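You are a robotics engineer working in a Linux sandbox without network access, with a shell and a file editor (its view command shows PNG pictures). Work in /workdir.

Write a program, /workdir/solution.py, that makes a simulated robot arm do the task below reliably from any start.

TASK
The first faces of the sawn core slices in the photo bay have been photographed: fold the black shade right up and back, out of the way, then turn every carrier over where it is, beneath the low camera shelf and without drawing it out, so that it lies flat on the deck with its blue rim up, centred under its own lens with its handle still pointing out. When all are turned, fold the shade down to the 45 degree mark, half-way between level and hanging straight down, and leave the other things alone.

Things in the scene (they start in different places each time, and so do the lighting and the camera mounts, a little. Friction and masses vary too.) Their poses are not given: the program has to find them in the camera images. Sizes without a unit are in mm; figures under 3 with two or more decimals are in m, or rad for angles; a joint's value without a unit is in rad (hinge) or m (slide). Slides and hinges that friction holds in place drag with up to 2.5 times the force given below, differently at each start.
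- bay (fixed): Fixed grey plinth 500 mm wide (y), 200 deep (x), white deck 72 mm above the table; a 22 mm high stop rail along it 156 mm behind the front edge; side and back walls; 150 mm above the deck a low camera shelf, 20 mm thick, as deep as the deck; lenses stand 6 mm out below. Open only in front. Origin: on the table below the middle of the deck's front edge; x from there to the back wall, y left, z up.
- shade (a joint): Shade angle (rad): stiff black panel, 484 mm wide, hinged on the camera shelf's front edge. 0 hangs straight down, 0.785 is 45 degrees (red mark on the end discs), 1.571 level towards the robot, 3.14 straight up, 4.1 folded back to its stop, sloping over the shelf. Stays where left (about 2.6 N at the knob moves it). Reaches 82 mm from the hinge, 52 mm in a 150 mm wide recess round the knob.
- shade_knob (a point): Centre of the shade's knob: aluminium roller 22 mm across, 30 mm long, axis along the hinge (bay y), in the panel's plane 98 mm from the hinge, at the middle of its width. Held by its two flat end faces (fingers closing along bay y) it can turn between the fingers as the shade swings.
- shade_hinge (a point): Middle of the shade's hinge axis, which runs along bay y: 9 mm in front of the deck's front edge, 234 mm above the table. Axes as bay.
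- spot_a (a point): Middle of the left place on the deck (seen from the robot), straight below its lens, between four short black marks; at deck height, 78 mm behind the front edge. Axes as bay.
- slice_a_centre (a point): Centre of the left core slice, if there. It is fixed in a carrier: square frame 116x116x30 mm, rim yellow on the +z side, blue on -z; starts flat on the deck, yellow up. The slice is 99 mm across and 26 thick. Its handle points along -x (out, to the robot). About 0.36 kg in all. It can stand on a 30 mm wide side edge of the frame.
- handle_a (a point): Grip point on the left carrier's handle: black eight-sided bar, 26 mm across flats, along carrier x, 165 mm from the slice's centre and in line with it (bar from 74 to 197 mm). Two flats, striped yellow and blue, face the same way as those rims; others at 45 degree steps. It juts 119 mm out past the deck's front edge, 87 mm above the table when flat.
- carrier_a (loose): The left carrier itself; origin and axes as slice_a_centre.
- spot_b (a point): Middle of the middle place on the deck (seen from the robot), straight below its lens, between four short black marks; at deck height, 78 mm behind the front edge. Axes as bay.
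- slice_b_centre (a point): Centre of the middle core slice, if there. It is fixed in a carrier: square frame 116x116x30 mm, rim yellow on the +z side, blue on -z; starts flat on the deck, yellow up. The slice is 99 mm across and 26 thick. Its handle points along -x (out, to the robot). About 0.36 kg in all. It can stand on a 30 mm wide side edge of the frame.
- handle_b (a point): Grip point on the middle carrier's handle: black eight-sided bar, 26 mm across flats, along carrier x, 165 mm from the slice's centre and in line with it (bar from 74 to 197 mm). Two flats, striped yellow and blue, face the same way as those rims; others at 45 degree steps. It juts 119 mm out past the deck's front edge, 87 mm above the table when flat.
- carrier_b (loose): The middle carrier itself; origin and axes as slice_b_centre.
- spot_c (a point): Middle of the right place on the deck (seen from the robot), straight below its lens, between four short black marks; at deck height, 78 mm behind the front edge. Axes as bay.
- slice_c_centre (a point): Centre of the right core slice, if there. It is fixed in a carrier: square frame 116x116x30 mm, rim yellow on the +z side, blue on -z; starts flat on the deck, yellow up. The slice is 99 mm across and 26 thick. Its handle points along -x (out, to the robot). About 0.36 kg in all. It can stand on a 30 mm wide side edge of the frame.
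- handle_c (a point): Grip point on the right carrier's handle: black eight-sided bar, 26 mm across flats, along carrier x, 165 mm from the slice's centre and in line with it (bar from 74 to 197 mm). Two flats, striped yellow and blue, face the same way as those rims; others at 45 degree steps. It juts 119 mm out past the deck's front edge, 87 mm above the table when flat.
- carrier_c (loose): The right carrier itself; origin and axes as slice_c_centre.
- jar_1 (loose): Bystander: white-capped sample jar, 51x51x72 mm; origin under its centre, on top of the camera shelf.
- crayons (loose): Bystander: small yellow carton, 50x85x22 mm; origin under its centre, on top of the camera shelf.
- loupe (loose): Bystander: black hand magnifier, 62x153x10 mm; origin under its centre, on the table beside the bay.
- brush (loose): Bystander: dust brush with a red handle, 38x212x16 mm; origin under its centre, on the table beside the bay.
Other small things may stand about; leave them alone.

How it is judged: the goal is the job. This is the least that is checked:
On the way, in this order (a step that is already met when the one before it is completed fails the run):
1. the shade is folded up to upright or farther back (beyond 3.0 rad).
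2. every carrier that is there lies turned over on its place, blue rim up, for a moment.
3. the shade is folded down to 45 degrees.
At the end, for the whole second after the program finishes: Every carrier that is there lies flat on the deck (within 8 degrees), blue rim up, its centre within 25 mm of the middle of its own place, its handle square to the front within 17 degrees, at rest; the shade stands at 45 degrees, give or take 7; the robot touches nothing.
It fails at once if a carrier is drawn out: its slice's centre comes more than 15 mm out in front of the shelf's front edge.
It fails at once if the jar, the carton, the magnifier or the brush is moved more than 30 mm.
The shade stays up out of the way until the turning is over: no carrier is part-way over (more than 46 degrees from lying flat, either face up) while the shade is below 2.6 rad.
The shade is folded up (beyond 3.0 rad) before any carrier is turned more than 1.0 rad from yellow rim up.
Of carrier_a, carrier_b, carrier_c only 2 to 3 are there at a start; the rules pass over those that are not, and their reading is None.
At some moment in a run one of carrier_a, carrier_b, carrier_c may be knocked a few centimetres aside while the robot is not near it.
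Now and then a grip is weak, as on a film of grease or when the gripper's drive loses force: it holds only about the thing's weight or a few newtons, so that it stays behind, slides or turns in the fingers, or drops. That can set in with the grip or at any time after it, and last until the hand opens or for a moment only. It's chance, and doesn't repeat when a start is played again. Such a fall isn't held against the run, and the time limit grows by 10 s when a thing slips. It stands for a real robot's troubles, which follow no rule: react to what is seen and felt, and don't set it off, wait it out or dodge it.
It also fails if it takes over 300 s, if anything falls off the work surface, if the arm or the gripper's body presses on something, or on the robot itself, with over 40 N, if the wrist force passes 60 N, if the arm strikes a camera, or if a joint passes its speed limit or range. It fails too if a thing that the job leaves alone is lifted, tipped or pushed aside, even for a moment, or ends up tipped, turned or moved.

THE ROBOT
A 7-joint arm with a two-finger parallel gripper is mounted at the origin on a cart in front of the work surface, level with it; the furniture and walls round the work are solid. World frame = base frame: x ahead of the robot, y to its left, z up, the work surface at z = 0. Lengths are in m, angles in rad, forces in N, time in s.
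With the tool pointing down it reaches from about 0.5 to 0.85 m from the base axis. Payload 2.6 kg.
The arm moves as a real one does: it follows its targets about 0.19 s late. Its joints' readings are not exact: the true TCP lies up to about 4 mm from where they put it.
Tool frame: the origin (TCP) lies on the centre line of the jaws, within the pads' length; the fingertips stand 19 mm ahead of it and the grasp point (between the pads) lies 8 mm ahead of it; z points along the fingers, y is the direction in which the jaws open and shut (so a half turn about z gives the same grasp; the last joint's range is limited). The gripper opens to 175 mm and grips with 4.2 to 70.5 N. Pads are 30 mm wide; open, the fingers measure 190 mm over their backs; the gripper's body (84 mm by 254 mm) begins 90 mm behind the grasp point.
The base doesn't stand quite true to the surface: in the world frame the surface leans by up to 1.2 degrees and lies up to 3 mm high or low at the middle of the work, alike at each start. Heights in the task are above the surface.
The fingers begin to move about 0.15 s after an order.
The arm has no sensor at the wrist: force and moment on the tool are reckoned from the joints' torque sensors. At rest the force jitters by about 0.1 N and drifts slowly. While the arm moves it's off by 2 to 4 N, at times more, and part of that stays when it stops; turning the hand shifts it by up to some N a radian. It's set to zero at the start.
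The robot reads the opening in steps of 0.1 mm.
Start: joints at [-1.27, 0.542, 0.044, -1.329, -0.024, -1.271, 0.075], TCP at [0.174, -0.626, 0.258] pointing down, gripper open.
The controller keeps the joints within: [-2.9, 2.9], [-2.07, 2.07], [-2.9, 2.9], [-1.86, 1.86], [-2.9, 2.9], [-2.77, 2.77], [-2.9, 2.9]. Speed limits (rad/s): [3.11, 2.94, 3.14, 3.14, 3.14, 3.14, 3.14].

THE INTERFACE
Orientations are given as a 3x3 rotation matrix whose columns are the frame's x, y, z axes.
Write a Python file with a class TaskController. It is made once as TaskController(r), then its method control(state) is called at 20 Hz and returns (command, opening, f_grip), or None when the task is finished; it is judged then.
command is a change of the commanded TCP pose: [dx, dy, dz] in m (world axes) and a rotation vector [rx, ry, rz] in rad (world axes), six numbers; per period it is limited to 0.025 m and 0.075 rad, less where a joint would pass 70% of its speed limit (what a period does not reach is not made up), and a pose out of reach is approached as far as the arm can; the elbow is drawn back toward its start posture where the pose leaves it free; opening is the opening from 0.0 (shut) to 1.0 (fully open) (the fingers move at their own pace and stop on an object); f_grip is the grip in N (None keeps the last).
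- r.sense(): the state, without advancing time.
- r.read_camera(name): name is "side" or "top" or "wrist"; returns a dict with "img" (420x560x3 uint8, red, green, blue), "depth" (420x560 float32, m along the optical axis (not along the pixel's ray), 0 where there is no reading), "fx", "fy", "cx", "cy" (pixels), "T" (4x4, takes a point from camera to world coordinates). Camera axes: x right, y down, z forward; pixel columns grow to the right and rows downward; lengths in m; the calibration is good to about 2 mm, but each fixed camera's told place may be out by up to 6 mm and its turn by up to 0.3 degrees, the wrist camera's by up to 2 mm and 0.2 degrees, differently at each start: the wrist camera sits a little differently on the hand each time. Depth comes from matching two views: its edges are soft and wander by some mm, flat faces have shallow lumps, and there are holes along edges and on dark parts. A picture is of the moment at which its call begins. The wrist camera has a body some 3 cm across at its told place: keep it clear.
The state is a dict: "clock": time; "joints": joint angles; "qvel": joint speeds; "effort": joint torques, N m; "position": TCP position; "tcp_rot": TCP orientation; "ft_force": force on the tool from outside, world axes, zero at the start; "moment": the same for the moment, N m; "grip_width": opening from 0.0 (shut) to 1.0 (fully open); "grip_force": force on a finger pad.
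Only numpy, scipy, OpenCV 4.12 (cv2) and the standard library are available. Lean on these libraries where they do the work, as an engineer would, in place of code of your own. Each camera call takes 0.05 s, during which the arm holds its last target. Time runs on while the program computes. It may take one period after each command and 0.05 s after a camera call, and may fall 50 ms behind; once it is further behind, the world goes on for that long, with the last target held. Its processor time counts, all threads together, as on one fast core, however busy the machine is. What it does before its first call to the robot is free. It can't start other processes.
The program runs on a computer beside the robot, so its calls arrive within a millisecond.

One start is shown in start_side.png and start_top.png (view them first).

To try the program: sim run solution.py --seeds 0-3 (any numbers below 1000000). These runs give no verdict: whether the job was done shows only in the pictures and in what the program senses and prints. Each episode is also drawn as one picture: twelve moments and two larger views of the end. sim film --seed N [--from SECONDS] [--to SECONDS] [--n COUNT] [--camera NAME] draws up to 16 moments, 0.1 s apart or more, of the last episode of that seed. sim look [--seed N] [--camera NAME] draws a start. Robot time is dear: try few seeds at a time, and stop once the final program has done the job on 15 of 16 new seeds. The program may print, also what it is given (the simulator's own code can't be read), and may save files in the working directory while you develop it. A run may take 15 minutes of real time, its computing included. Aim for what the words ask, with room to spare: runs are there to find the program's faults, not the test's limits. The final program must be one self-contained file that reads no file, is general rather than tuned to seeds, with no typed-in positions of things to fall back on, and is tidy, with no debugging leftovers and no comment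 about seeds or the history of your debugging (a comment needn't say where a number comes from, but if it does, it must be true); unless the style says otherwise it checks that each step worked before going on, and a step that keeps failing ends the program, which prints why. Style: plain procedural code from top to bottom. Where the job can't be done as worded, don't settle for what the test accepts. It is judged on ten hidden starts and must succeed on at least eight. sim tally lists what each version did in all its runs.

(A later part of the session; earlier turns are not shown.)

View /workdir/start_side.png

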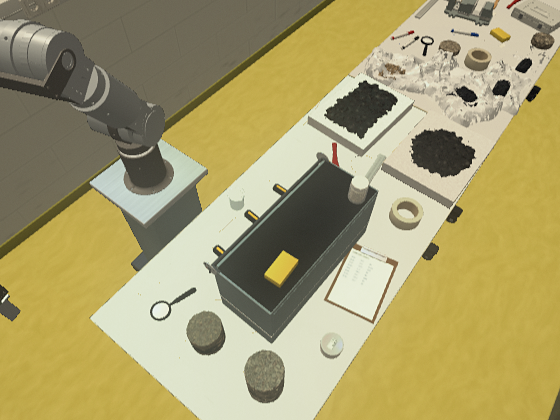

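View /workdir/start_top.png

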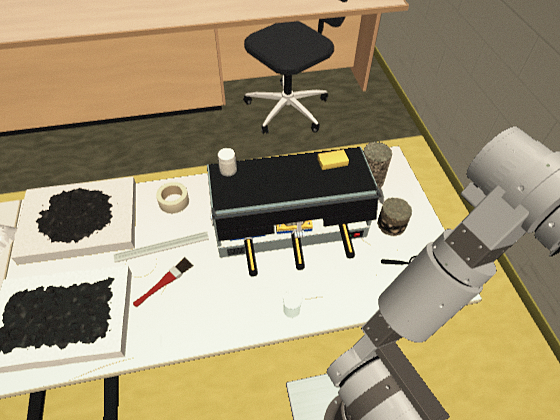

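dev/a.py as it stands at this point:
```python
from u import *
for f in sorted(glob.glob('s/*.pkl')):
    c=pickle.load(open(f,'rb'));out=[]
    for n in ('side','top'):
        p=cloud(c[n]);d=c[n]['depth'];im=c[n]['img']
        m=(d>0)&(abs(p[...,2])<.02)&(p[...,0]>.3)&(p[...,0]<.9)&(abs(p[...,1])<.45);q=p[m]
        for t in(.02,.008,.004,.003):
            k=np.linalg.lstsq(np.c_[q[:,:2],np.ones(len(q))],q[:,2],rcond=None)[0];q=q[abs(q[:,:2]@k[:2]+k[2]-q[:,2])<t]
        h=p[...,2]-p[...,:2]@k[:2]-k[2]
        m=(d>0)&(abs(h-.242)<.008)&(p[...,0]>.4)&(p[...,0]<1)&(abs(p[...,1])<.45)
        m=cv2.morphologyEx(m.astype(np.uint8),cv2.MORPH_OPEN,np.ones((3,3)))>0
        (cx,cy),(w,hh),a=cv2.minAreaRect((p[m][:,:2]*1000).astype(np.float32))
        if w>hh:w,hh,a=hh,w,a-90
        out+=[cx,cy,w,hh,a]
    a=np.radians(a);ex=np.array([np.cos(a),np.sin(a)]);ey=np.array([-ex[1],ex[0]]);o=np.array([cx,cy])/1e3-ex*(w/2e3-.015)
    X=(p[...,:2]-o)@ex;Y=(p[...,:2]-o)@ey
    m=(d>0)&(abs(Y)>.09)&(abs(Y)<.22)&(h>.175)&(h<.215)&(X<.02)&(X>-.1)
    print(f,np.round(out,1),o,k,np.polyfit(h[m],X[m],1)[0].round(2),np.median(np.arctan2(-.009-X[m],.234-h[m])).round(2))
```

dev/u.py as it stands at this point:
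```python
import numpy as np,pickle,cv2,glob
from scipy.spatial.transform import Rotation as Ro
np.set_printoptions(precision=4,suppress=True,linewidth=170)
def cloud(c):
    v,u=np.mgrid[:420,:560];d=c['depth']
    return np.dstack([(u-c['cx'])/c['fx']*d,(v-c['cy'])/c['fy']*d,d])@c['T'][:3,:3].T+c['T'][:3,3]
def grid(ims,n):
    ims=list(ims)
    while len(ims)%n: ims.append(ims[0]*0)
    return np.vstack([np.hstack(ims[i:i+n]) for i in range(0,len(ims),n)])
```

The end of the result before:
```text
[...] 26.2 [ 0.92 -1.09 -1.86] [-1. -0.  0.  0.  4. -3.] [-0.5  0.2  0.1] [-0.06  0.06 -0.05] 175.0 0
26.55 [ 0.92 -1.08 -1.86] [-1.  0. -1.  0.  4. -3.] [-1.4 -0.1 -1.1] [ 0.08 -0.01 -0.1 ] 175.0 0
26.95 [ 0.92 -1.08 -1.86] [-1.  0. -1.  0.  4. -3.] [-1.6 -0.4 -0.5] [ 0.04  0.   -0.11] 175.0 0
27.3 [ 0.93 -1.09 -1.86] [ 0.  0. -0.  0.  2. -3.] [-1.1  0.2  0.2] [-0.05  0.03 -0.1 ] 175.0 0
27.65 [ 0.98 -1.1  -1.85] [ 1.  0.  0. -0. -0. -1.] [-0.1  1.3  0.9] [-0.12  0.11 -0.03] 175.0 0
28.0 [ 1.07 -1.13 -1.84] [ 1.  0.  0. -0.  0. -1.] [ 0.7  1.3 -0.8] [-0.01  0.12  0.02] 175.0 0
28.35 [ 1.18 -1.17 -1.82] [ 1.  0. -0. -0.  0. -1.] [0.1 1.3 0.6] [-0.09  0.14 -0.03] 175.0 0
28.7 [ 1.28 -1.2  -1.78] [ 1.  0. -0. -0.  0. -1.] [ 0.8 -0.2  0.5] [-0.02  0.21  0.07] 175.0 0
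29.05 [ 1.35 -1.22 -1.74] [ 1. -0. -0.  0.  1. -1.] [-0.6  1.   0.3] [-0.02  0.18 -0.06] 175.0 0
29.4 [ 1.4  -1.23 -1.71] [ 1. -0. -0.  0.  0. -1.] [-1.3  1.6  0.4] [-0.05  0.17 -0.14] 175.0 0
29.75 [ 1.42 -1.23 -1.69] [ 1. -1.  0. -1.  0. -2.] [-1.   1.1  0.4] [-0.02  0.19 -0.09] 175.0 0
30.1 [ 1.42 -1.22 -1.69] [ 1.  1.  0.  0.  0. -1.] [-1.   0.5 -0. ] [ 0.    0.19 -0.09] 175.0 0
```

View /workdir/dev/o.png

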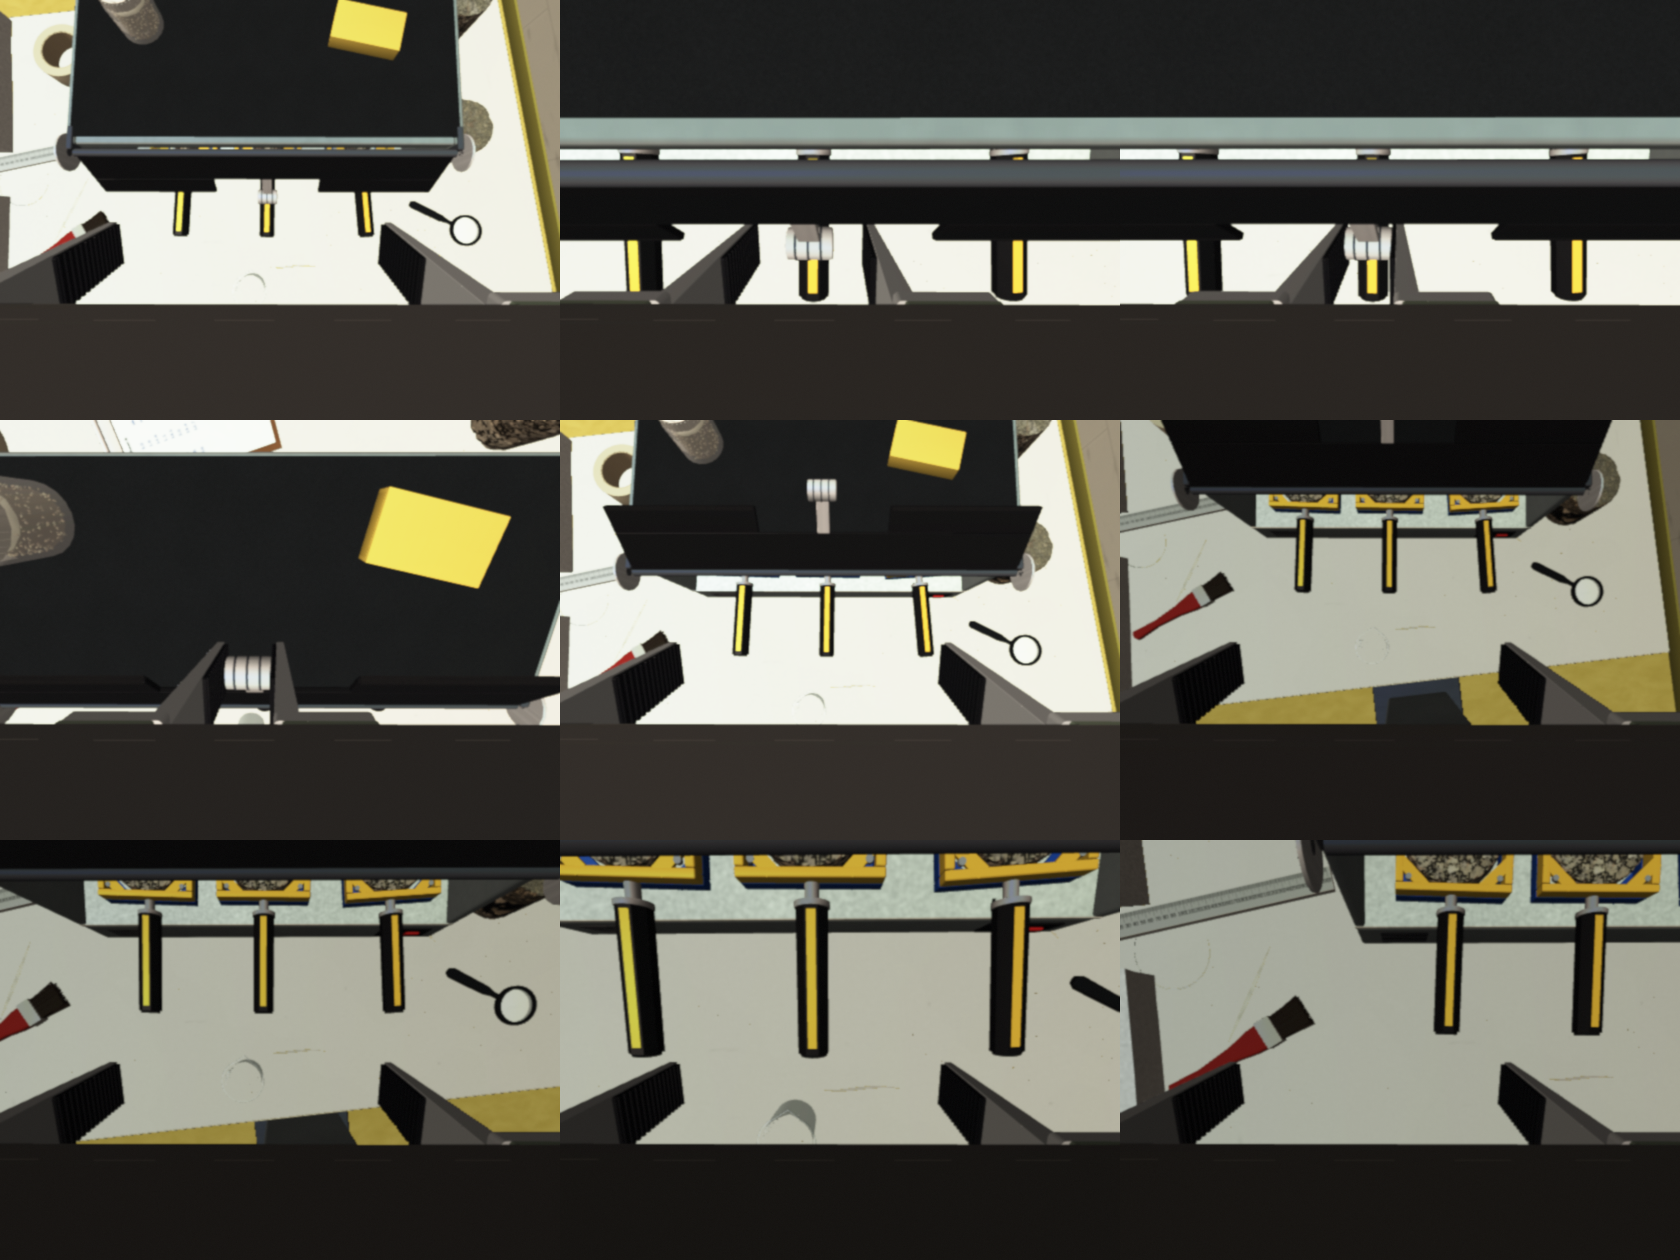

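```bash
cd /workdir; cp dev/d.pkl dev/d4.pkl; cat > solution.py <<'E'
"""Fold the photo bay's shade up, turn every core carrier over, fold the shade to 45 degrees.

The job is the generator `job` at the end of the file; each `yield` is one control period.
A carrier is held from above by its handle and turned in two quarter turns, standing on its
side edge while the hand changes its grip. Each stroke is planned from a fresh picture.
Poses are 4x4 matrices, in the bay's frame unless said otherwise. Units: m, rad, N, s.
"""
from types import SimpleNamespace

import cv2
import numpy as np
from scipy import ndimage
from scipy.optimize import differential_evolution, least_squares
from scipy.spatial.transform import Rotation

# Bay and shade
DECK_Z, LENS_Z, SHELF_TOP_Z, SHELF_DEPTH = 0.072, 0.216, 0.242, 0.200
RAIL_X, WALL_Y = 0.156, 0.238
SPOT_X, SPOT_PITCH = 0.078, 0.150
HINGE_X, HINGE_Z, HINGE_RADIUS = -0.009, 0.234, 0.004
DISC_Y, DISC_RADIUS = 0.250, 0.022
PANEL_HALF_THICKNESS = 0.0015
KNOB_ARM, KNOB_RADIUS, KNOB_LENGTH = 0.098, 0.011, 0.030
SHADE_UP, SHADE_DOWN = 4.0, np.pi / 4

# Carrier
FRAME_HALF = np.array([0.058, 0.058, 0.015])
HANDLE_ROOT, HANDLE_TIP, HANDLE_RADIUS = 0.074, 0.197, 0.0135

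# Robot; points and boxes (centre, half sizes) of the hand are in the tool frame
PERIOD = 0.05
LAG_WEIGHTS = (0.22, 0.31, 0.33, 0.14, 0.0, 0.0)  # share of the last targets in the arm's pose
FULL_OPENING = 0.175
GRASP_AHEAD = 0.008
BODY_BOX = np.array([[0, 0, -0.125], [0.042, 0.127, 0.043]])
FINGER_BOX = np.array([[0, 0, -0.032], [0.015, 0.036, 0.051]])
CAMERA_RADIUS = 0.018
WRIST_POINT, WRIST_RADIUS = np.array([0, 0, -0.342]), 0.07
SHOULDER = np.array([0, 0, 0.291])  # world frame
LEAST_REACH = 0.46  # the elbow's limit keeps the wrist this far from the shoulder

KNOB_GRIP, HANDLE_GRIP = 14.0, 65.0
KNOB_OPENING, HANDLE_OPENING = 0.065, 0.054
FORCE_LIMIT = 30.0
LIFT = 0.009  # of a carrier's lowest edge above the deck while it turns
WANTED_GAP = 0.018

CORNERS = np.array([[x, y, z] for x in (-1, 0, 1) for y in (-1, 1) for z in (-1, 1)], float)


class StepFailed(Exception):
    """A step of the job cannot be done."""


# ---------------------------------------------------------------- geometry

def pose(position, roll=0.0, pitch=0.0, yaw=0.0):
    """Pose, or array of poses, from a position and turns about fixed x, y and z."""
    position = np.asarray(position, float)
    angles = np.stack(np.broadcast_arrays(roll, pitch, yaw), -1)
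    turn = Rotation.from_euler("xyz", angles.reshape(-1, 3)).as_matrix()
    result = np.zeros(np.broadcast_shapes(position.shape, angles.shape)[:-1] + (4, 4))
    result[..., :3, :3] = turn.reshape(angles.shape + (3,))
    result[..., :3, 3] = position
    result[..., 3, 3] = 1
    return result


def vector(x, y, z):
    return np.stack(np.broadcast_arrays(x, y, z), -1)


def angles_of(frame):
    """Roll, pitch and yaw of a pose."""
    return Rotation.from_matrix(frame[:3, :3]).as_euler("xyz")


def wrap(angle):
    return (angle + np.pi) % (2 * np.pi) - np.pi


def out_of(frame, points):
    """Points given in `frame`, expressed in its parent."""
    return points @ np.swapaxes(frame[..., :3, :3], -1, -2) + frame[..., None, :3, 3]


def into(frame, points):
    """Points given in the parent of `frame`, expressed in it."""
    return (points - frame[..., None, :3, 3]) @ frame[..., :3, :3]


def difference(goal, start):
    """Translation and rotation vector that lead from one pose to another."""
    turn = Rotation.from_matrix(goal[:3, :3] @ start[:3, :3].T)
    return np.r_[goal[:3, 3] - start[:3, 3], turn.as_rotvec()]


def shifted(frame, translation, turn=(0, 0, 0)):
    result = frame.copy()
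    result[:3, :3] = Rotation.from_rotvec(turn).as_matrix() @ frame[:3, :3]
    result[:3, 3] += translation
    return result


def hand_at(point, lean):
    """Tool pointing down at a grasp point, camera towards the bay, leaning towards the robot."""
    return pose(point, np.pi, -lean) @ pose([0, 0, -GRASP_AHEAD])


def backed_off(hand, distance):
    return hand @ pose([0, 0, -distance])


def box_gap(points, centre, half):
    """Signed distance from a box to the nearest of a set of points."""
    x, y, z = np.moveaxis(np.abs(points - centre) - half, -1, 0)
    outside = np.sqrt(np.maximum(x, 0) ** 2 + np.maximum(y, 0) ** 2 + np.maximum(z, 0) ** 2)
    return (outside + np.minimum(np.maximum(np.maximum(x, y), z), 0)).min(-1)


# ---------------------------------------------------------------- motion (world frame)

def tool_pose(arm):
    frame = pose(arm.state["position"])
    frame[:3, :3] = arm.state["tcp_rot"]
    return frame


def jaw_width(arm):
    return arm.state["grip_width"] * FULL_OPENING


def command(arm, target, correct=True):
    """One period's command. With `correct`, motion that the arm has lost is made up."""
    if correct:
        actual = tool_pose(arm)
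        error = sum(w * difference(actual, past) for w, past in zip(LAG_WEIGHTS, arm.targets) if w)
        slack = np.repeat([0.001, 0.003], 3)
        lost = 0.15 * (error - np.clip(error, -slack, slack))
        arm.targets = [shifted(past, lost[:3], lost[3:]) for past in arm.targets]
    step = difference(target, arm.targets[-1])
    arm.targets = arm.targets[1:] + [target]
    return step, arm.opening / FULL_OPENING, arm.grip


def wait(arm, seconds, correct=True):
    target = arm.targets[-1]
    for _ in range(round(seconds / PERIOD)):
        yield command(arm, target, correct)


def progress(arm, seconds):
    """Smooth steps from 0 to 1, one a period, slowed down while a joint runs fast."""
    phase, rate = 0.0, 1.0
    while phase < 1:
        too_fast = np.abs(arm.state["qvel"]).max() > 1.1
        rate = np.clip(rate * (0.85 if too_fast else 1.08), 0.3, 1)
        phase = min(1.0, phase + rate * PERIOD / seconds)
        yield 0.5 - 0.5 * np.cos(np.pi * phase)


def move(arm, goal, speed=0.16, limit=FORCE_LIMIT):
    """Move in a straight line. Returns False, having stopped, if the hand meets something."""
    start, rest_force = arm.targets[-1], arm.state["ft_force"]
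    step = difference(goal, start)
    seconds = max(0.4, np.linalg.norm(step[:3]) / speed, np.linalg.norm(step[3:]) / 0.55)
    for share in progress(arm, seconds):
        yield command(arm, shifted(start, share * step[:3], share * step[3:]))
        force = arm.state["ft_force"]
        if min(np.linalg.norm(force), np.linalg.norm(force - rest_force)) > limit:
            yield command(arm, tool_pose(arm), correct=False)
            yield from wait(arm, 0.4, correct=False)
            return False
    return True


def travel(arm, goal, speed=0.16):
    """Move where the way should be free."""
    for _ in range(3):
        if (yield from move(arm, goal, speed)):
            return
        speed /= 2
    raise StepFailed("the hand's way is blocked")


def set_jaws(arm, opening, grip):
    """Open or close the fingers and wait until they stand still."""
    arm.opening, arm.grip = opening, grip
    yield from wait(arm, 0.3, correct=False)
    for _ in range(15):
        before = jaw_width(arm)
        yield from wait(arm, 0.15, correct=False)
        if abs(jaw_width(arm) - before) < 0.0003:
            return


# ---------------------------------------------------------------- vision

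def point_cloud(picture, frame):
    """The point in `frame` for each pixel; NaN at holes, at depth jumps and on the hand's body."""
    depth = picture["depth"]
    kernel = np.ones((3, 3), np.uint8)
    jump = cv2.dilate(depth, kernel) - cv2.erode(np.where(depth > 0, depth, np.float32(9)), kernel)
    depth = np.where((depth > 0.1) & (jump < 0.04 * depth), depth, np.nan)
    row, column = np.indices(depth.shape)
    points = vector((column - picture["cx"]) / picture["fx"] * depth,
                    (row - picture["cy"]) / picture["fy"] * depth, depth)
    return out_of(np.linalg.inv(frame) @ picture["T"], points)


def fit_plane(across, height, tolerances, what):
    """Two slopes and the offset of a plane, with outliers trimmed in ever narrower bands."""
    design = np.c_[across, np.ones(len(height))]
    keep = np.ones(len(height), bool)
    for tolerance in tolerances:
        if keep.sum() < 100:
            raise StepFailed(f"cannot see {what}")
        plane = np.linalg.lstsq(design[keep], height[keep], rcond=None)[0]
        keep = np.abs(design @ plane - height) < tolerance
    return plane


def levelled(frame, points):
    """The frame laid onto the table, given points in it of which most are on the table."""
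    points = points[np.abs(points[:, 2]) < 0.025][::3]
    slope_x, slope_y, height = fit_plane(points[:, :2], points[:, 2],
                                         (0.012, 0.006, 0.004, 0.003, 0.003), "the table")
    return frame @ pose([0, 0, height], slope_y, -slope_x)


def find_bay(picture):
    """Rough pose of the bay in the world, from its shelf top in a fixed camera."""
    points = point_cloud(picture, np.eye(4))
    in_reach = (points[..., 0] > 0.25) & (np.hypot(points[..., 0], points[..., 1]) < 1.0)
    table = levelled(np.eye(4), points[in_reach])
    points = into(table, points)
    at_height = in_reach & (np.abs(points[..., 2] - SHELF_TOP_Z) < 0.01)
    labels, count = ndimage.label(ndimage.binary_opening(at_height, iterations=2))
    if count == 0:
        raise StepFailed("cannot see the bay")
    shelf = points[labels == 1 + np.bincount(labels.ravel())[1:].argmax()]
    centre, (depth, width), degrees = cv2.minAreaRect(shelf[:, :2].astype(np.float32))
    yaw = wrap(2 * np.radians(degrees - 90 * (depth > width))) / 2
    return table @ pose([*centre, 0], yaw=yaw) @ pose([-(SHELF_DEPTH + HINGE_X) / 2, 0, 0])


def find_knob(points, half_width):
    """The points on the shade's knob within `half_width` of the bay's middle."""
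    x, y, z = np.moveaxis(points, -1, 0)
    angle = np.arctan2(HINGE_X - x, HINGE_Z - z) % (2 * np.pi)
    on_arc = np.abs(np.hypot(x - HINGE_X, z - HINGE_Z) - KNOB_ARM) < KNOB_RADIUS + 0.004
    near = on_arc & (np.abs(y) < half_width) & (angle < 4.35)
    if near.sum() < 20:
        raise StepFailed("cannot see the shade's knob")
    return points[near & (np.abs(angle - np.percentile(angle[near], 50, method="nearest")) < 0.2)]


def refine_bay(picture, bay):
    """Exact pose of the bay, from a wrist picture of the table, the hanging shade and its knob."""
    points = point_cloud(picture, bay)
    bay = levelled(bay, points[points[..., 0] < 0])
    x, y, z = np.moveaxis(point_cloud(picture, bay), -1, 0)
    drop = HINGE_Z - z
    panel = (np.abs(y) < 0.21) & (drop > 0.015) & (drop < 0.055) & (np.abs(x + 0.03) < 0.06)
    skew, slope, offset = fit_plane(np.c_[y[panel], drop[panel]], x[panel],
                                    (0.005, 0.003, 0.002, 0.002), "the shade")
    hinge_x = offset + PANEL_HALF_THICKNESS * np.hypot(1, slope)
    bay = bay @ pose([hinge_x - HINGE_X, 0, 0], yaw=-skew)
    knob = find_knob(point_cloud(picture, bay), 0.045)
    return bay @ pose([0, np.percentile(knob[:, 1], [5, 95]).mean(), 0])


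def knob_centre(angle):
    return vector(HINGE_X - KNOB_ARM * np.sin(angle), 0, HINGE_Z - KNOB_ARM * np.cos(angle))


def shade_angle(picture, bay):
    knob = find_knob(point_cloud(picture, bay), 0.01)[:, ::2]
    x, z = least_squares(lambda centre: np.linalg.norm(knob - centre, axis=1) - KNOB_RADIUS,
                         np.median(knob, 0) - [0, KNOB_RADIUS], loss="cauchy", f_scale=0.001).x
    return np.arctan2(HINGE_X - x, HINGE_Z - z) % (2 * np.pi)


def find_handles(points, top):
    """Pixel masks of the bars that jut out in front of the deck, lower than `top`."""
    x, y, z = np.moveaxis(points, -1, 0)
    ahead = (x < -0.012) & (x > -0.22) & (np.abs(y) < 0.3) & (z > DECK_Z + 0.003) & (z < top)
    labels, count = ndimage.label(ndimage.binary_closing(ahead, iterations=2))
    masks = [ahead & (labels == label) for label in range(1, count + 1)]
    return [mask for mask in masks if mask.sum() > 120 and x[mask].min() < -0.07]


def fit_handle(bar):
    """Pose of a carrier, but for its roll, from the points on its handle."""
    middle = np.median(bar, 0) - [0, 0, 0.8 * HANDLE_RADIUS]
    dx, dy = cv2.fitLine(bar[:, :2].astype(np.float32), cv2.DIST_L2, 0, 0.01, 0.01)[:2, 0]

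    def axis(guess):
        return pose(middle + [0, guess[0], guess[1]], 0, guess[2], guess[3])

    def misfit(guess):
        return np.linalg.norm(into(axis(guess), bar)[:, 1:], axis=1) - HANDLE_RADIUS

    fit = least_squares(misfit, [0, 0, 0, wrap(2 * np.arctan2(dy, dx)) / 2], loss="soft_l1",
                        f_scale=0.001, x_scale=[0.01, 0.01, 0.2, 0.2])
    tip = np.percentile(into(axis(fit.x), bar)[:, 0], 0.5)
    return axis(fit.x) @ pose([tip + HANDLE_TIP, 0, 0])


def fit_roll(axis, yellow, blue):
    """The roll about the handle that puts most rim-coloured points on the rim of their colour."""
    rolls = np.radians(np.arange(-180, 180))
    score = np.zeros(len(rolls))
    for points, side in ((yellow, 1), (blue, -1)):
        x, y, z = into(axis, points).T
        near = (np.abs(x) < FRAME_HALF[0] + 0.008) & (np.hypot(y, z) < FRAME_HALF[1])
        height = side * (np.outer(np.cos(rolls), z[near]) - np.outer(np.sin(rolls), y[near]))
        miss = height - np.clip(height, 0.002, FRAME_HALF[2] - 0.002)
        score += np.exp(-(miss / 0.005) ** 2).sum(1)
    if score.max() < 30:
        raise StepFailed("cannot see a carrier's rim")
    return rolls[score.argmax()]


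def find_carriers(picture, bay):
    """Poses of the carriers, from right to left."""
    points = point_cloud(picture, bay)
    hue, saturation, value = cv2.split(cv2.cvtColor(picture["img"], cv2.COLOR_RGB2HSV))
    vivid = (saturation > 130) & (value > 35) & np.isfinite(points[..., 0])
    yellow = points[vivid & (hue > 14) & (hue < 38)]
    blue = points[vivid & (hue > 98) & (hue < 128)]
    axes = [fit_handle(points[mask]) for mask in find_handles(points, top=0.19)]
    carriers = [axis @ pose([0, 0, 0], fit_roll(axis, yellow, blue)) for axis in axes]
    return sorted(carriers, key=lambda carrier: carrier[1, 3])


def handles_unmoved(picture, bay, carriers):
    """Whether the handles, whose ends show below the lowered shade, are where they were."""
    points = point_cloud(picture, bay)
    bars = [points[mask] for mask in find_handles(points, top=0.12)]

    def matches(carrier, bar):
        x, y, z = into(carrier, bar).T
        return (abs(np.percentile(x, 0.5) + HANDLE_TIP) < 0.007
                and np.percentile(np.hypot(y, z), 90) < HANDLE_RADIUS + 0.005)

    return all(any(matches(carrier, bar) for bar in bars) for carrier in carriers)


def map_cell(points):
    """Index of points in a 1 cm grid round the bay's origin."""
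    cell = np.clip(points[..., :2] * 100 + 64, 0, 127).astype(int)
    return cell[..., 0], cell[..., 1]


def map_clutter(picture, bay):
    """Height map of the things on the table round the bay, each widened by 3 cm."""
    points = point_cloud(picture, bay)
    x, y, z = np.moveaxis(points, -1, 0)
    known = (z > 0.19) | ((np.abs(y) < DISC_Y + 0.015) & (x > -0.012))
    for mask in find_handles(points, top=0.19):
        known |= mask
    things = ndimage.binary_opening((z > 0.005) & ~ndimage.binary_dilation(known, iterations=6))
    heights = np.zeros((128, 128))
    np.maximum.at(heights, map_cell(points[things]), z[things])
    return ndimage.maximum_filter(heights, 7)


# ---------------------------------------------------------------- planning a stroke
# A stroke takes a carrier from one lie (x, y, z, roll, pitch, yaw) to another in one grip.
# Its style is: the hand's roll half-way, the hand's lean, the grip's distance from the slice's
# centre, and how far the path bows out in x, y and z.

STYLE_BOUNDS = [(-0.45, 0.45), (-0.05, 0.25), (0.150, 0.178), (-0.02, 0.02), (-0.03, 0.03), (0, 0.03)]


def rest_height(roll):
    """Height of a carrier's centre when its lowest edge is on the deck."""
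    return DECK_Z + FRAME_HALF[1] * np.abs(np.sin(roll)) + FRAME_HALF[2] * np.abs(np.cos(roll))


def resting(x, y, roll, yaw):
    return np.stack(np.broadcast_arrays(x, y, rest_height(roll), roll, 0.0, yaw), -1)


def lie_of(carrier):
    """A carrier's lie; if it rests on a face or a side edge, its roll and pitch are exact."""
    roll, pitch, yaw = angles_of(carrier)
    x, y, z = carrier[:3, 3]
    square = np.round(roll / (np.pi / 2)) * np.pi / 2
    if abs(roll - square) < 0.12 and abs(pitch) < 0.06 and abs(z - rest_height(square)) < 0.009:
        return resting(x, y, square, yaw)
    return np.array([x, y, z, roll, pitch, yaw])


def stroke_poses(start, end, style, share, lift):
    """Poses of the carrier and of the hand at a share of a stroke. All arguments broadcast."""
    share = np.asarray(share)[..., None]
    lie = start + share * (end - start)
    raised = (start[..., 2] - rest_height(start[..., 3])) * (1 - share[..., 0] ** 2)
    centre = vector(lie[..., 0], lie[..., 1], rest_height(lie[..., 3]) + raised + lift)
    carrier = pose(centre + 4 * share * (1 - share) * style[..., 3:], *np.moveaxis(lie[..., 3:], -1, 0))
    grip_roll = style[..., 0] - (start[..., 3] + end[..., 3]) / 2
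    grip = pose([0, 0, 0], grip_roll) @ hand_at(vector(-style[..., 2], 0, 0), style[..., 1])
    return carrier, carrier @ grip


def front_gap(points, shade):
    """Distance of points from the bay's front and from the shade folded back above it."""
    out, up = HINGE_X - points[..., 0], points[..., 2] - HINGE_Z
    bearing = np.arctan2(up, out)
    off_normal = bearing - np.clip(bearing, 0, shade - np.pi)
    return np.hypot(out, up) * np.cos(off_normal) - HINGE_RADIUS


def hand_gaps(scene, hand):
    """Room round the hand, its camera and the wrist, and reach to spare."""
    bar = vector(-np.linspace(HANDLE_ROOT + 0.02, HANDLE_TIP - 0.005, 4), 0, 0)
    handles = into(hand, np.concatenate([out_of(other, bar) for other in scene.others]))
    discs = into(hand, vector(HINGE_X, np.array([-DISC_Y, DISC_Y]), HINGE_Z))
    body = out_of(hand, BODY_BOX[0] + CORNERS * BODY_BOX[1])
    camera, wrist = np.moveaxis(out_of(hand, np.array([scene.camera, WRIST_POINT])), -2, 0)
    return np.stack([
        box_gap(handles, *BODY_BOX) - HANDLE_RADIUS,
        box_gap(handles, *FINGER_BOX) - HANDLE_RADIUS,
        box_gap(discs, *BODY_BOX) - DISC_RADIUS,
        HINGE_X - HINGE_RADIUS - body[..., 0].max(-1),
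        (body[..., 2] - scene.clutter[map_cell(body)]).min(-1) - 0.005,
        front_gap(camera, scene.shade) - CAMERA_RADIUS,
        np.linalg.norm(discs - scene.camera, axis=-1).min(-1) - DISC_RADIUS - CAMERA_RADIUS,
        front_gap(wrist, scene.shade) - WRIST_RADIUS,
        np.linalg.norm(wrist - scene.shoulder, axis=-1) - LEAST_REACH], -1)


def frame_gaps(scene, carrier):
    """Room round the frame of the carrier that is moved."""
    corners = out_of(carrier, CORNERS * FRAME_HALF)
    gaps = [WALL_Y - np.abs(corners[..., 1]).max(-1), RAIL_X - corners[..., 0].max(-1),
            LENS_Z - corners[..., 2].max(-1)]
    for other in scene.others:
        theirs = out_of(other, CORNERS * FRAME_HALF)
        gaps.append(np.minimum(box_gap(into(other, corners), 0, FRAME_HALF),
                               box_gap(into(carrier, theirs), 0, FRAME_HALF)))
    return np.stack(gaps, -1)


def rate_strokes(scene, start, end, styles):
    """Cost of each of a batch of strokes, and the least room it leaves the hand."""
    shares = np.r_[0, np.linspace(0, 1, 9), 1]
    lifts = np.r_[0, np.full(9, LIFT), 0]
    carrier, hand = stroke_poses(start[..., None, :], end[..., None, :], styles[:, None], shares, lifts)
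    room = hand_gaps(scene, hand)
    cost = (np.maximum(1 - room.min(1) / WANTED_GAP, 0) ** 3).sum(-1)
    cost += (np.maximum(0.8 - frame_gaps(scene, carrier) / WANTED_GAP, 0) ** 2).sum(-1).mean(-1)
    cost += 20 * (styles[:, 3:] ** 2).sum(-1) + 0.1 * styles[:, 0] ** 2
    return cost, room.min((1, 2))


def plan_route(scene, start, spot_y, end_roll, pause_roll=None):
    """The roomiest way to a carrier's place, in one stroke or with a pause at `pause_roll`.

    Returns its cost and its first stroke."""
    goal = resting(SPOT_X, spot_y, end_roll, 0.0)
    pause_bounds = [(SPOT_X - 0.015, SPOT_X + 0.015), (spot_y - 0.07, spot_y + 0.07), (-0.25, 0.25)]
    bounds = STYLE_BOUNDS if pause_roll is None else 2 * STYLE_BOUNDS + pause_bounds

    def strokes(choices):
        if pause_roll is None:
            return [(start[None], goal[None], choices.T)]
        pause = resting(choices[12], choices[13], pause_roll, choices[14])
        return [(start[None], pause, choices[:6].T), (pause, goal[None], choices[6:12].T)]

    def cost(choices):
        route = strokes(choices)
        detour = (route[0][1] - goal) ** 2 @ [30, 10, 0, 0, 0, 1]
        return detour + sum(rate_strokes(scene, *stroke)[0] for stroke in route)

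    best = differential_evolution(cost, bounds, popsize=5, maxiter=70, mutation=(0.4, 0.8),
                                  recombination=0.9, atol=0.003, seed=0, polish=False,
                                  vectorized=True, updating="deferred")
    first = strokes(best.x[:, None])[0]
    return SimpleNamespace(start=start, end=first[1][0], style=first[2][0], cost=best.fun,
                           room=rate_strokes(scene, *first)[1][0])


def plan_stroke(scene, start, spot_y):
    """The next stroke that brings a carrier nearer to lying blue rim up on its place."""
    roll = start[3]
    if abs(roll) < 1.2:
        sides = [side for side in (-1, 1) if side * roll > -0.2]
        plans = [plan_route(scene, start, spot_y, side * np.pi, side * np.pi / 2) for side in sides]
    else:
        end_roll = np.copysign(np.pi, roll)
        plans = [plan_route(scene, start, spot_y, end_roll)]
        if plans[0].room < 0.002 and abs(roll) < 2.4:
            plans.append(plan_route(scene, start, spot_y, end_roll, end_roll / 2))
    return min(plans, key=lambda plan: plan.cost)


# ---------------------------------------------------------------- the steps

SHADE_VIEW = hand_at([-0.115, 0.02, 0.41], 0.3)
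DECK_VIEW = hand_at([-0.16, 0.02, 0.30], 0.14)


def look(arm, view):
    """Take a wrist picture, standing still at a world pose."""
    arm.opening = FULL_OPENING
    yield from travel(arm, view)
    yield from wait(arm, 0.6)
    return arm.robot.read_camera("wrist")


def locate_bay(arm):
    bay = find_bay(arm.robot.read_camera("top"))
    start, view = tool_pose(arm), bay @ SHADE_VIEW
    step = difference(view, start)
    yield from travel(arm, shifted(start, [0, 0, step[2]]), 0.22)
    yield from travel(arm, shifted(start, step[:3] * [1, 0.4, 1], step[3:] / 2), 0.26)
    yield from travel(arm, view, 0.24)
    return refine_bay((yield from look(arm, view)), bay)


def hand_on_knob(angle):
    """While the shade hangs low the hand leans out, so that its body clears the hinge."""
    return hand_at(knob_centre(angle), max(0.53 - angle, -0.1)) @ pose([-0.003, 0, 0])


def swing_knob(arm, bay, start, end, rest_force):
    """Carry the knob round the hinge, giving way across the arc. False if it is lost or stuck."""
    give = into(bay, arm.targets[-1][:3, 3])[0] - hand_on_knob(start)[:3, 3]
    for share in progress(arm, 0.6 + 2.0 * abs(end - start)):
        angle = start + share * (end - start)
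        force = (arm.state["ft_force"] - rest_force) @ bay[:3, :3]
        if jaw_width(arm) < KNOB_LENGTH - 0.004 or np.linalg.norm(force) > FORCE_LIMIT:
            return False
        across = np.array([[np.sin(angle), 0, np.cos(angle)], [0, 1, 0]])
        strain = across @ force
        give += 0.00004 * (strain - np.clip(strain, -3, 3)) @ across
        yield command(arm, bay @ shifted(hand_on_knob(angle), give), correct=False)
    yield from wait(arm, 0.4, correct=False)
    return True


def swing_shade(arm, bay, angle, goal):
    """Take the knob, swing the shade from `angle` towards `goal`, let go and draw back."""
    hand = bay @ hand_on_knob(angle)
    arm.opening = KNOB_OPENING
    yield from travel(arm, backed_off(hand, 0.08))
    if (yield from move(arm, hand, 0.05, limit=15)):
        yield from wait(arm, 0.5)
        rest_force = arm.state["ft_force"]
        yield from set_jaws(arm, 0.0, KNOB_GRIP)
        for _ in range(3):
            if not (yield from swing_knob(arm, bay, angle, goal, rest_force)):
                print("the knob slipped or stuck")
                break
            angle = shade_angle(arm.robot.read_camera("wrist"), bay)
            if not 0.02 < abs(angle - goal) < 0.3:
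                break
        yield command(arm, tool_pose(arm), correct=False)
        yield from set_jaws(arm, KNOB_OPENING, KNOB_GRIP)
    yield from travel(arm, backed_off(arm.targets[-1], 0.08), 0.1)


def fold_shade(arm, bay, goal, tolerance):
    """Bring the shade to an angle; returns the angle at which it is then seen."""
    for tries_left in range(5, -1, -1):
        angle = shade_angle((yield from look(arm, bay @ SHADE_VIEW)), bay)
        if abs(angle - goal) < tolerance:
            return angle
        if tries_left:
            yield from swing_shade(arm, bay, angle, goal)
    raise StepFailed(f"the shade stays at {angle:.2f} rad instead of {goal:.2f}")


def hand_on_handle(plan, share, lift):
    return stroke_poses(plan.start, plan.end, plan.style, share, lift)[1]


def carry(arm, bay, plan, hold, share, lift, watch=True):
    """Take the held carrier to a share of its stroke and a lift, giving way if it touches.

    Returns False, having stopped, if it is stuck or, with `watch`, if the grip changes."""
    start, end = hold.place, np.array([share, lift])
    seconds = 0.5 + abs(share - start[0]) * (1.2 + 2.2 * abs(plan.end[3] - plan.start[3]))
    for done in progress(arm, seconds):
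        force = arm.state["ft_force"] - hold.rest_force
        slipped = abs(jaw_width(arm) - hold.width) > 0.001 or arm.state["grip_force"] < HANDLE_GRIP / 2
        if (watch and slipped) or np.linalg.norm(force) > FORCE_LIMIT + (0 if watch else 8):
            return False
        hold.give = 0.99 * hold.give + 0.00006 * (force - np.clip(force, -12, 12))
        hold.place = start + done * (end - start)
        yield command(arm, shifted(bay @ hand_on_handle(plan, *hold.place), hold.give),
                      correct=np.linalg.norm(force) < 12)
    return True


def turn_held(arm, bay, plan, rest_force):
    """Lift, turn and set down. After a slip the carrier is laid down at the stroke's flatter end."""
    hold = SimpleNamespace(place=np.zeros(2), give=np.zeros(3), width=jaw_width(arm),
                           rest_force=rest_force)
    for share, lift in ((0, LIFT), (1, LIFT), (1, -0.001)):
        if not (yield from carry(arm, bay, plan, hold, share, lift)):
            print("the carrier slipped or stuck")
            yield from wait(arm, 0.2, correct=False)
            if jaw_width(arm) > 1.6 * HANDLE_RADIUS:
                flatter = float(plan.end[2] < plan.start[2])
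                if (yield from carry(arm, bay, plan, hold, flatter, hold.place[1], watch=False)):
                    yield from carry(arm, bay, plan, hold, flatter, 0, watch=False)
            break
    yield from wait(arm, 0.3, correct=False)


def above_handles(hand):
    """The hand raised to where it can turn upright without touching a handle."""
    return shifted(hand, [-0.005, 0, max(0.21 - hand[2, 3], 0.06)])


def make_stroke(arm, bay, plan):
    """Take a carrier's handle, make the planned stroke, let go and draw back."""
    hand = hand_on_handle(plan, 0, 0)
    ready = backed_off(hand, 0.04)
    arm.opening = HANDLE_OPENING
    yield from travel(arm, bay @ above_handles(ready))
    if (yield from move(arm, bay @ ready, 0.08, limit=15)):
        if (yield from move(arm, bay @ hand, 0.045, limit=12)):
            yield from wait(arm, 0.4)
            rest_force = arm.state["ft_force"]
            yield from set_jaws(arm, 0.0, KNOB_GRIP)
            yield from set_jaws(arm, 0.0, HANDLE_GRIP)
            if abs(jaw_width(arm) - 2 * HANDLE_RADIUS) < 0.004:
                yield from turn_held(arm, bay, plan, rest_force)
            else:
                print("the fingers missed the handle")
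            yield from set_jaws(arm, HANDLE_OPENING, KNOB_GRIP)
        yield from travel(arm, backed_off(arm.targets[-1], 0.04), 0.06)
    yield from travel(arm, bay @ above_handles(np.linalg.inv(bay) @ arm.targets[-1]), 0.1)


def spots_of(carriers):
    """The y of each carrier's own place."""
    spots = [np.clip(np.round(carrier[1, 3] / SPOT_PITCH), -1, 1) * SPOT_PITCH for carrier in carriers]
    if len(spots) < 2 or len(set(spots)) < len(spots):
        raise StepFailed(f"cannot match the {len(spots)} carriers seen to their places")
    return spots


def is_placed(lie, spot_y):
    x, y, _, roll, pitch, yaw = lie
    return (abs(wrap(roll - np.pi)) < 0.07 and abs(pitch) < 0.07 and abs(yaw) < 0.12
            and np.hypot(x - SPOT_X, y - spot_y) < 0.012)


def turn_carriers(arm, bay, shade, spots):
    """Make strokes until every carrier is seen turned over on its place; returns their poses."""
    for _ in range(20):
        picture = yield from look(arm, bay @ DECK_VIEW)
        carriers = find_carriers(picture, bay)
        if len(carriers) != len(spots):
            print(f"{len(carriers)} carriers seen instead of {len(spots)}")
            continue
        lies = [lie_of(carrier) for carrier in carriers]
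        waiting = [i for i, lie in enumerate(lies) if not is_placed(lie, spots[i])]
        if not waiting:
            return carriers
        scene = SimpleNamespace(shade=shade, clutter=map_clutter(picture, bay),
                                shoulder=into(bay, SHOULDER)[0],
                                camera=into(tool_pose(arm), picture["T"][:3, 3])[0])
        plans = []
        for i in sorted(waiting, key=lambda i: -lies[i][2]):  # one that is part-way over goes first
            scene.others = carriers[:i] + carriers[i + 1:]
            plans.append(plan_stroke(scene, lies[i], spots[i]))
            if plans[-1].room > 0.002:
                break
        plan = max(plans, key=lambda plan: plan.room)
        if plan.room < -0.006:
            raise StepFailed("no room for the hand to turn the remaining carriers")
        yield from make_stroke(arm, bay, plan)
    raise StepFailed("the carriers do not end up turned over on their places")


def job(arm):
    bay = yield from locate_bay(arm)
    shade = yield from fold_shade(arm, bay, SHADE_UP, 0.25)
    spots = spots_of(find_carriers((yield from look(arm, bay @ DECK_VIEW)), bay))
    for _ in range(3):
        carriers = yield from turn_carriers(arm, bay, shade, spots)
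        shade = yield from fold_shade(arm, bay, SHADE_DOWN, 0.05)
        if handles_unmoved((yield from look(arm, bay @ DECK_VIEW)), bay, carriers):
            print(f"done: {len(carriers)} carriers turned, shade at {np.degrees(shade):.1f} degrees")
            return
        print("a carrier has moved; folding the shade up to put it back")
        shade = yield from fold_shade(arm, bay, SHADE_UP, 0.25)
    raise StepFailed("the carriers do not stay on their places")


class TaskController:
    def __init__(self, r):
        self.arm = SimpleNamespace(robot=r, state=r.sense(), opening=FULL_OPENING, grip=KNOB_GRIP)
        self.arm.targets = [tool_pose(self.arm)] * len(LAG_WEIGHTS)
        self.steps = job(self.arm)

    def control(self, state):
        self.arm.state = state
        try:
            return next(self.steps, None)
        except StepFailed as reason:
            print(f"stopped: {reason}")
            return None
E
cd dev; cat > t2.py <<'E'
import sys,time;sys.path.insert(0,'..')
from u import *
import solution as S,k as K
from types import SimpleNamespace as NS
f6=lambda T:np.r_[T[:3,3],S.angles_of(T)]
for f in sorted(glob.glob('s/*.pkl')):
    c=pickle.load(open(f,'rb'));print(f6(S.find_bay(c['top'])),f6(S.find_bay(c['side'])))
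B,P,L=pickle.load(open('d4.pkl','rb'))
b=S.refine_bay(P[0],S.find_bay(pickle.load(open('s/245944.pkl','rb'))['top']));print(f6(b),f6(B))
print([S.shade_angle(p,b) for p in P[:5]])
for p in P[5:]:
    t=time.time();print(np.array([f6(c) for c in S.find_carriers(p,b)]),time.time()-t)
cl=S.map_clutter(P[6],b);print(cl.max())
for bx,by,yaw in[(.555,.035,-.12),(.545,0,0),(.55,.1,.12),(.6,.03,0)]:
  bay=S.pose([bx,by,0],yaw=yaw)
  C=[S.pose([.078,y,.087]) for y in(-.15,0,.15)]
  for i in range(3):
    sc=NS(shade=3.95,clutter=cl,shoulder=S.into(bay,S.SHOULDER)[0],camera=np.array([.069,.02,-.1775]),others=C[:i]+C[i+1:])
    lie=S.lie_of(C[i])
    for k in range(2):
        t=time.time();p=S.plan_stroke(sc,lie,C[i][1,3]);lie=p.end
        g=S.hand_gaps(sc,S.stroke_poses(p.start,p.end,p.style,np.linspace(0,1,30),0.003)[1]).min(0)
        print(bx,i,'%.1fs c%.2f'%(time.time()-t,p.cost),p.end.round(3)[[0,1,3,5]],p.style.round(3),(g*1e3).round())
E
OMP_NUM_THREADS=1 python3 t2.py
```

```text
[ 0.5787  0.0606 -0.0022  0.0205 -0.0101 -0.12  ] [ 0.5984  0.0548 -0.0007  0.0222 -0.0078 -0.1191]
[ 0.5467  0.0249 -0.0024  0.0151 -0.0152  0.0272] [ 0.5562  0.0687  0.0001  0.0153 -0.0126  0.0241]
[ 0.5441  0.0372 -0.      0.0187 -0.0174 -0.0144] [ 0.5502  0.0356  0.001   0.0201 -0.0128  0.0065]
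[ 0.5669  0.0604 -0.0063  0.0184 -0.0153  0.014 ] [ 0.5674  0.0649  0.0035  0.0223 -0.0093  0.0131]
[ 0.5813  0.0938  0.0024  0.0206 -0.0134  0.0608] [ 0.6047  0.0869  0.0016  0.0188 -0.0124  0.033 ]
[ 0.594   0.0311 -0.0086  0.0237 -0.0113 -0.117 ] [ 0.6003  0.0352  0.0072  0.023  -0.0086 -0.0915]
[ 0.5552  0.0366  0.0005  0.0208 -0.0121 -0.1355] [ 0.5662  0.0436 -0.0005  0.0253 -0.0142 -0.1042]
[ 0.5506  0.1035 -0.0046  0.0131 -0.0192  0.1149] [ 0.5654  0.113   0.0083  0.0183 -0.0183  0.1359]
[ 0.546   0.0081 -0.0077  0.0171 -0.005  -0.0306] [ 0.5659  0.0111  0.0024  0.0213 -0.0122 -0.0231]
[ 0.5666  0.0185 -0.0029  0.0193 -0.0112 -0.127 ] [ 0.5705  0.0204 -0.0002  0.0201 -0.0103 -0.1142]
[ 0.5729  0.0501 -0.0023  0.0201 -0.0138 -0.0585] [ 0.5827  0.0522  0.0055  0.023  -0.0124 -0.0724]
[ 0.5922  0.0353  0.0021  0.0164 -0.016   0.0837] [ 0.5971  0.0399  0.0051  0.0224 -0.012   0.0422]
[ 0.5578  0.0373  0.0021  0.0185 -0.0108 -0.1252] [ 0.5576  0.0375  0.002   0.0181 -0.0106 -0.1234]
[np.float64(0.4788470073428206), np.float64(0.472666113173081), np.float64(0.4710876447410072), np.float64(3.9588994565391022), np.float64(3.958085611695689)]
[[ 0.0832 -0.1546  0.0865  0.0175 -0.0011  0.0736]
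 [ 0.0811  0.0042  0.0871  0.0175 -0.0066  0.0138]
 [ 0.0816  0.1474  0.0866  0.     -0.0003 -0.0123]] 0.0431208610534668
[[ 0.0811 -0.1531  0.0863 -0.      0.0035  0.0839]
 [ 0.0834 -0.0004  0.0871  0.     -0.003  -0.017 ]
 [ 0.0835  0.1451  0.0862  0.      0.0009 -0.028 ]] 0.0748450756072998
Traceback (most recent call last):
  File "/workdir/dev/t2.py", line 12, in <module>
    t=time.time();print(np.array([f6(c) for c in S.find_carriers(p,b)]),time.time()-t)
                                                 ~~~~~~~~~~~~~~~^^^^^
  File "/workdir/dev/../solution.py", line 333, in find_carriers
    carriers = [axis @ pose([0, 0, 0], fit_roll(axis, yellow, blue)) for axis in axes]
                                       ~~~~~~~~^^^^^^^^^^^^^^^^^^^^
  File "/workdir/dev/../solution.py", line 321, in fit_roll
    raise StepFailed("cannot see a carrier's rim")
solution.StepFailed: cannot see a carrier's rim
```

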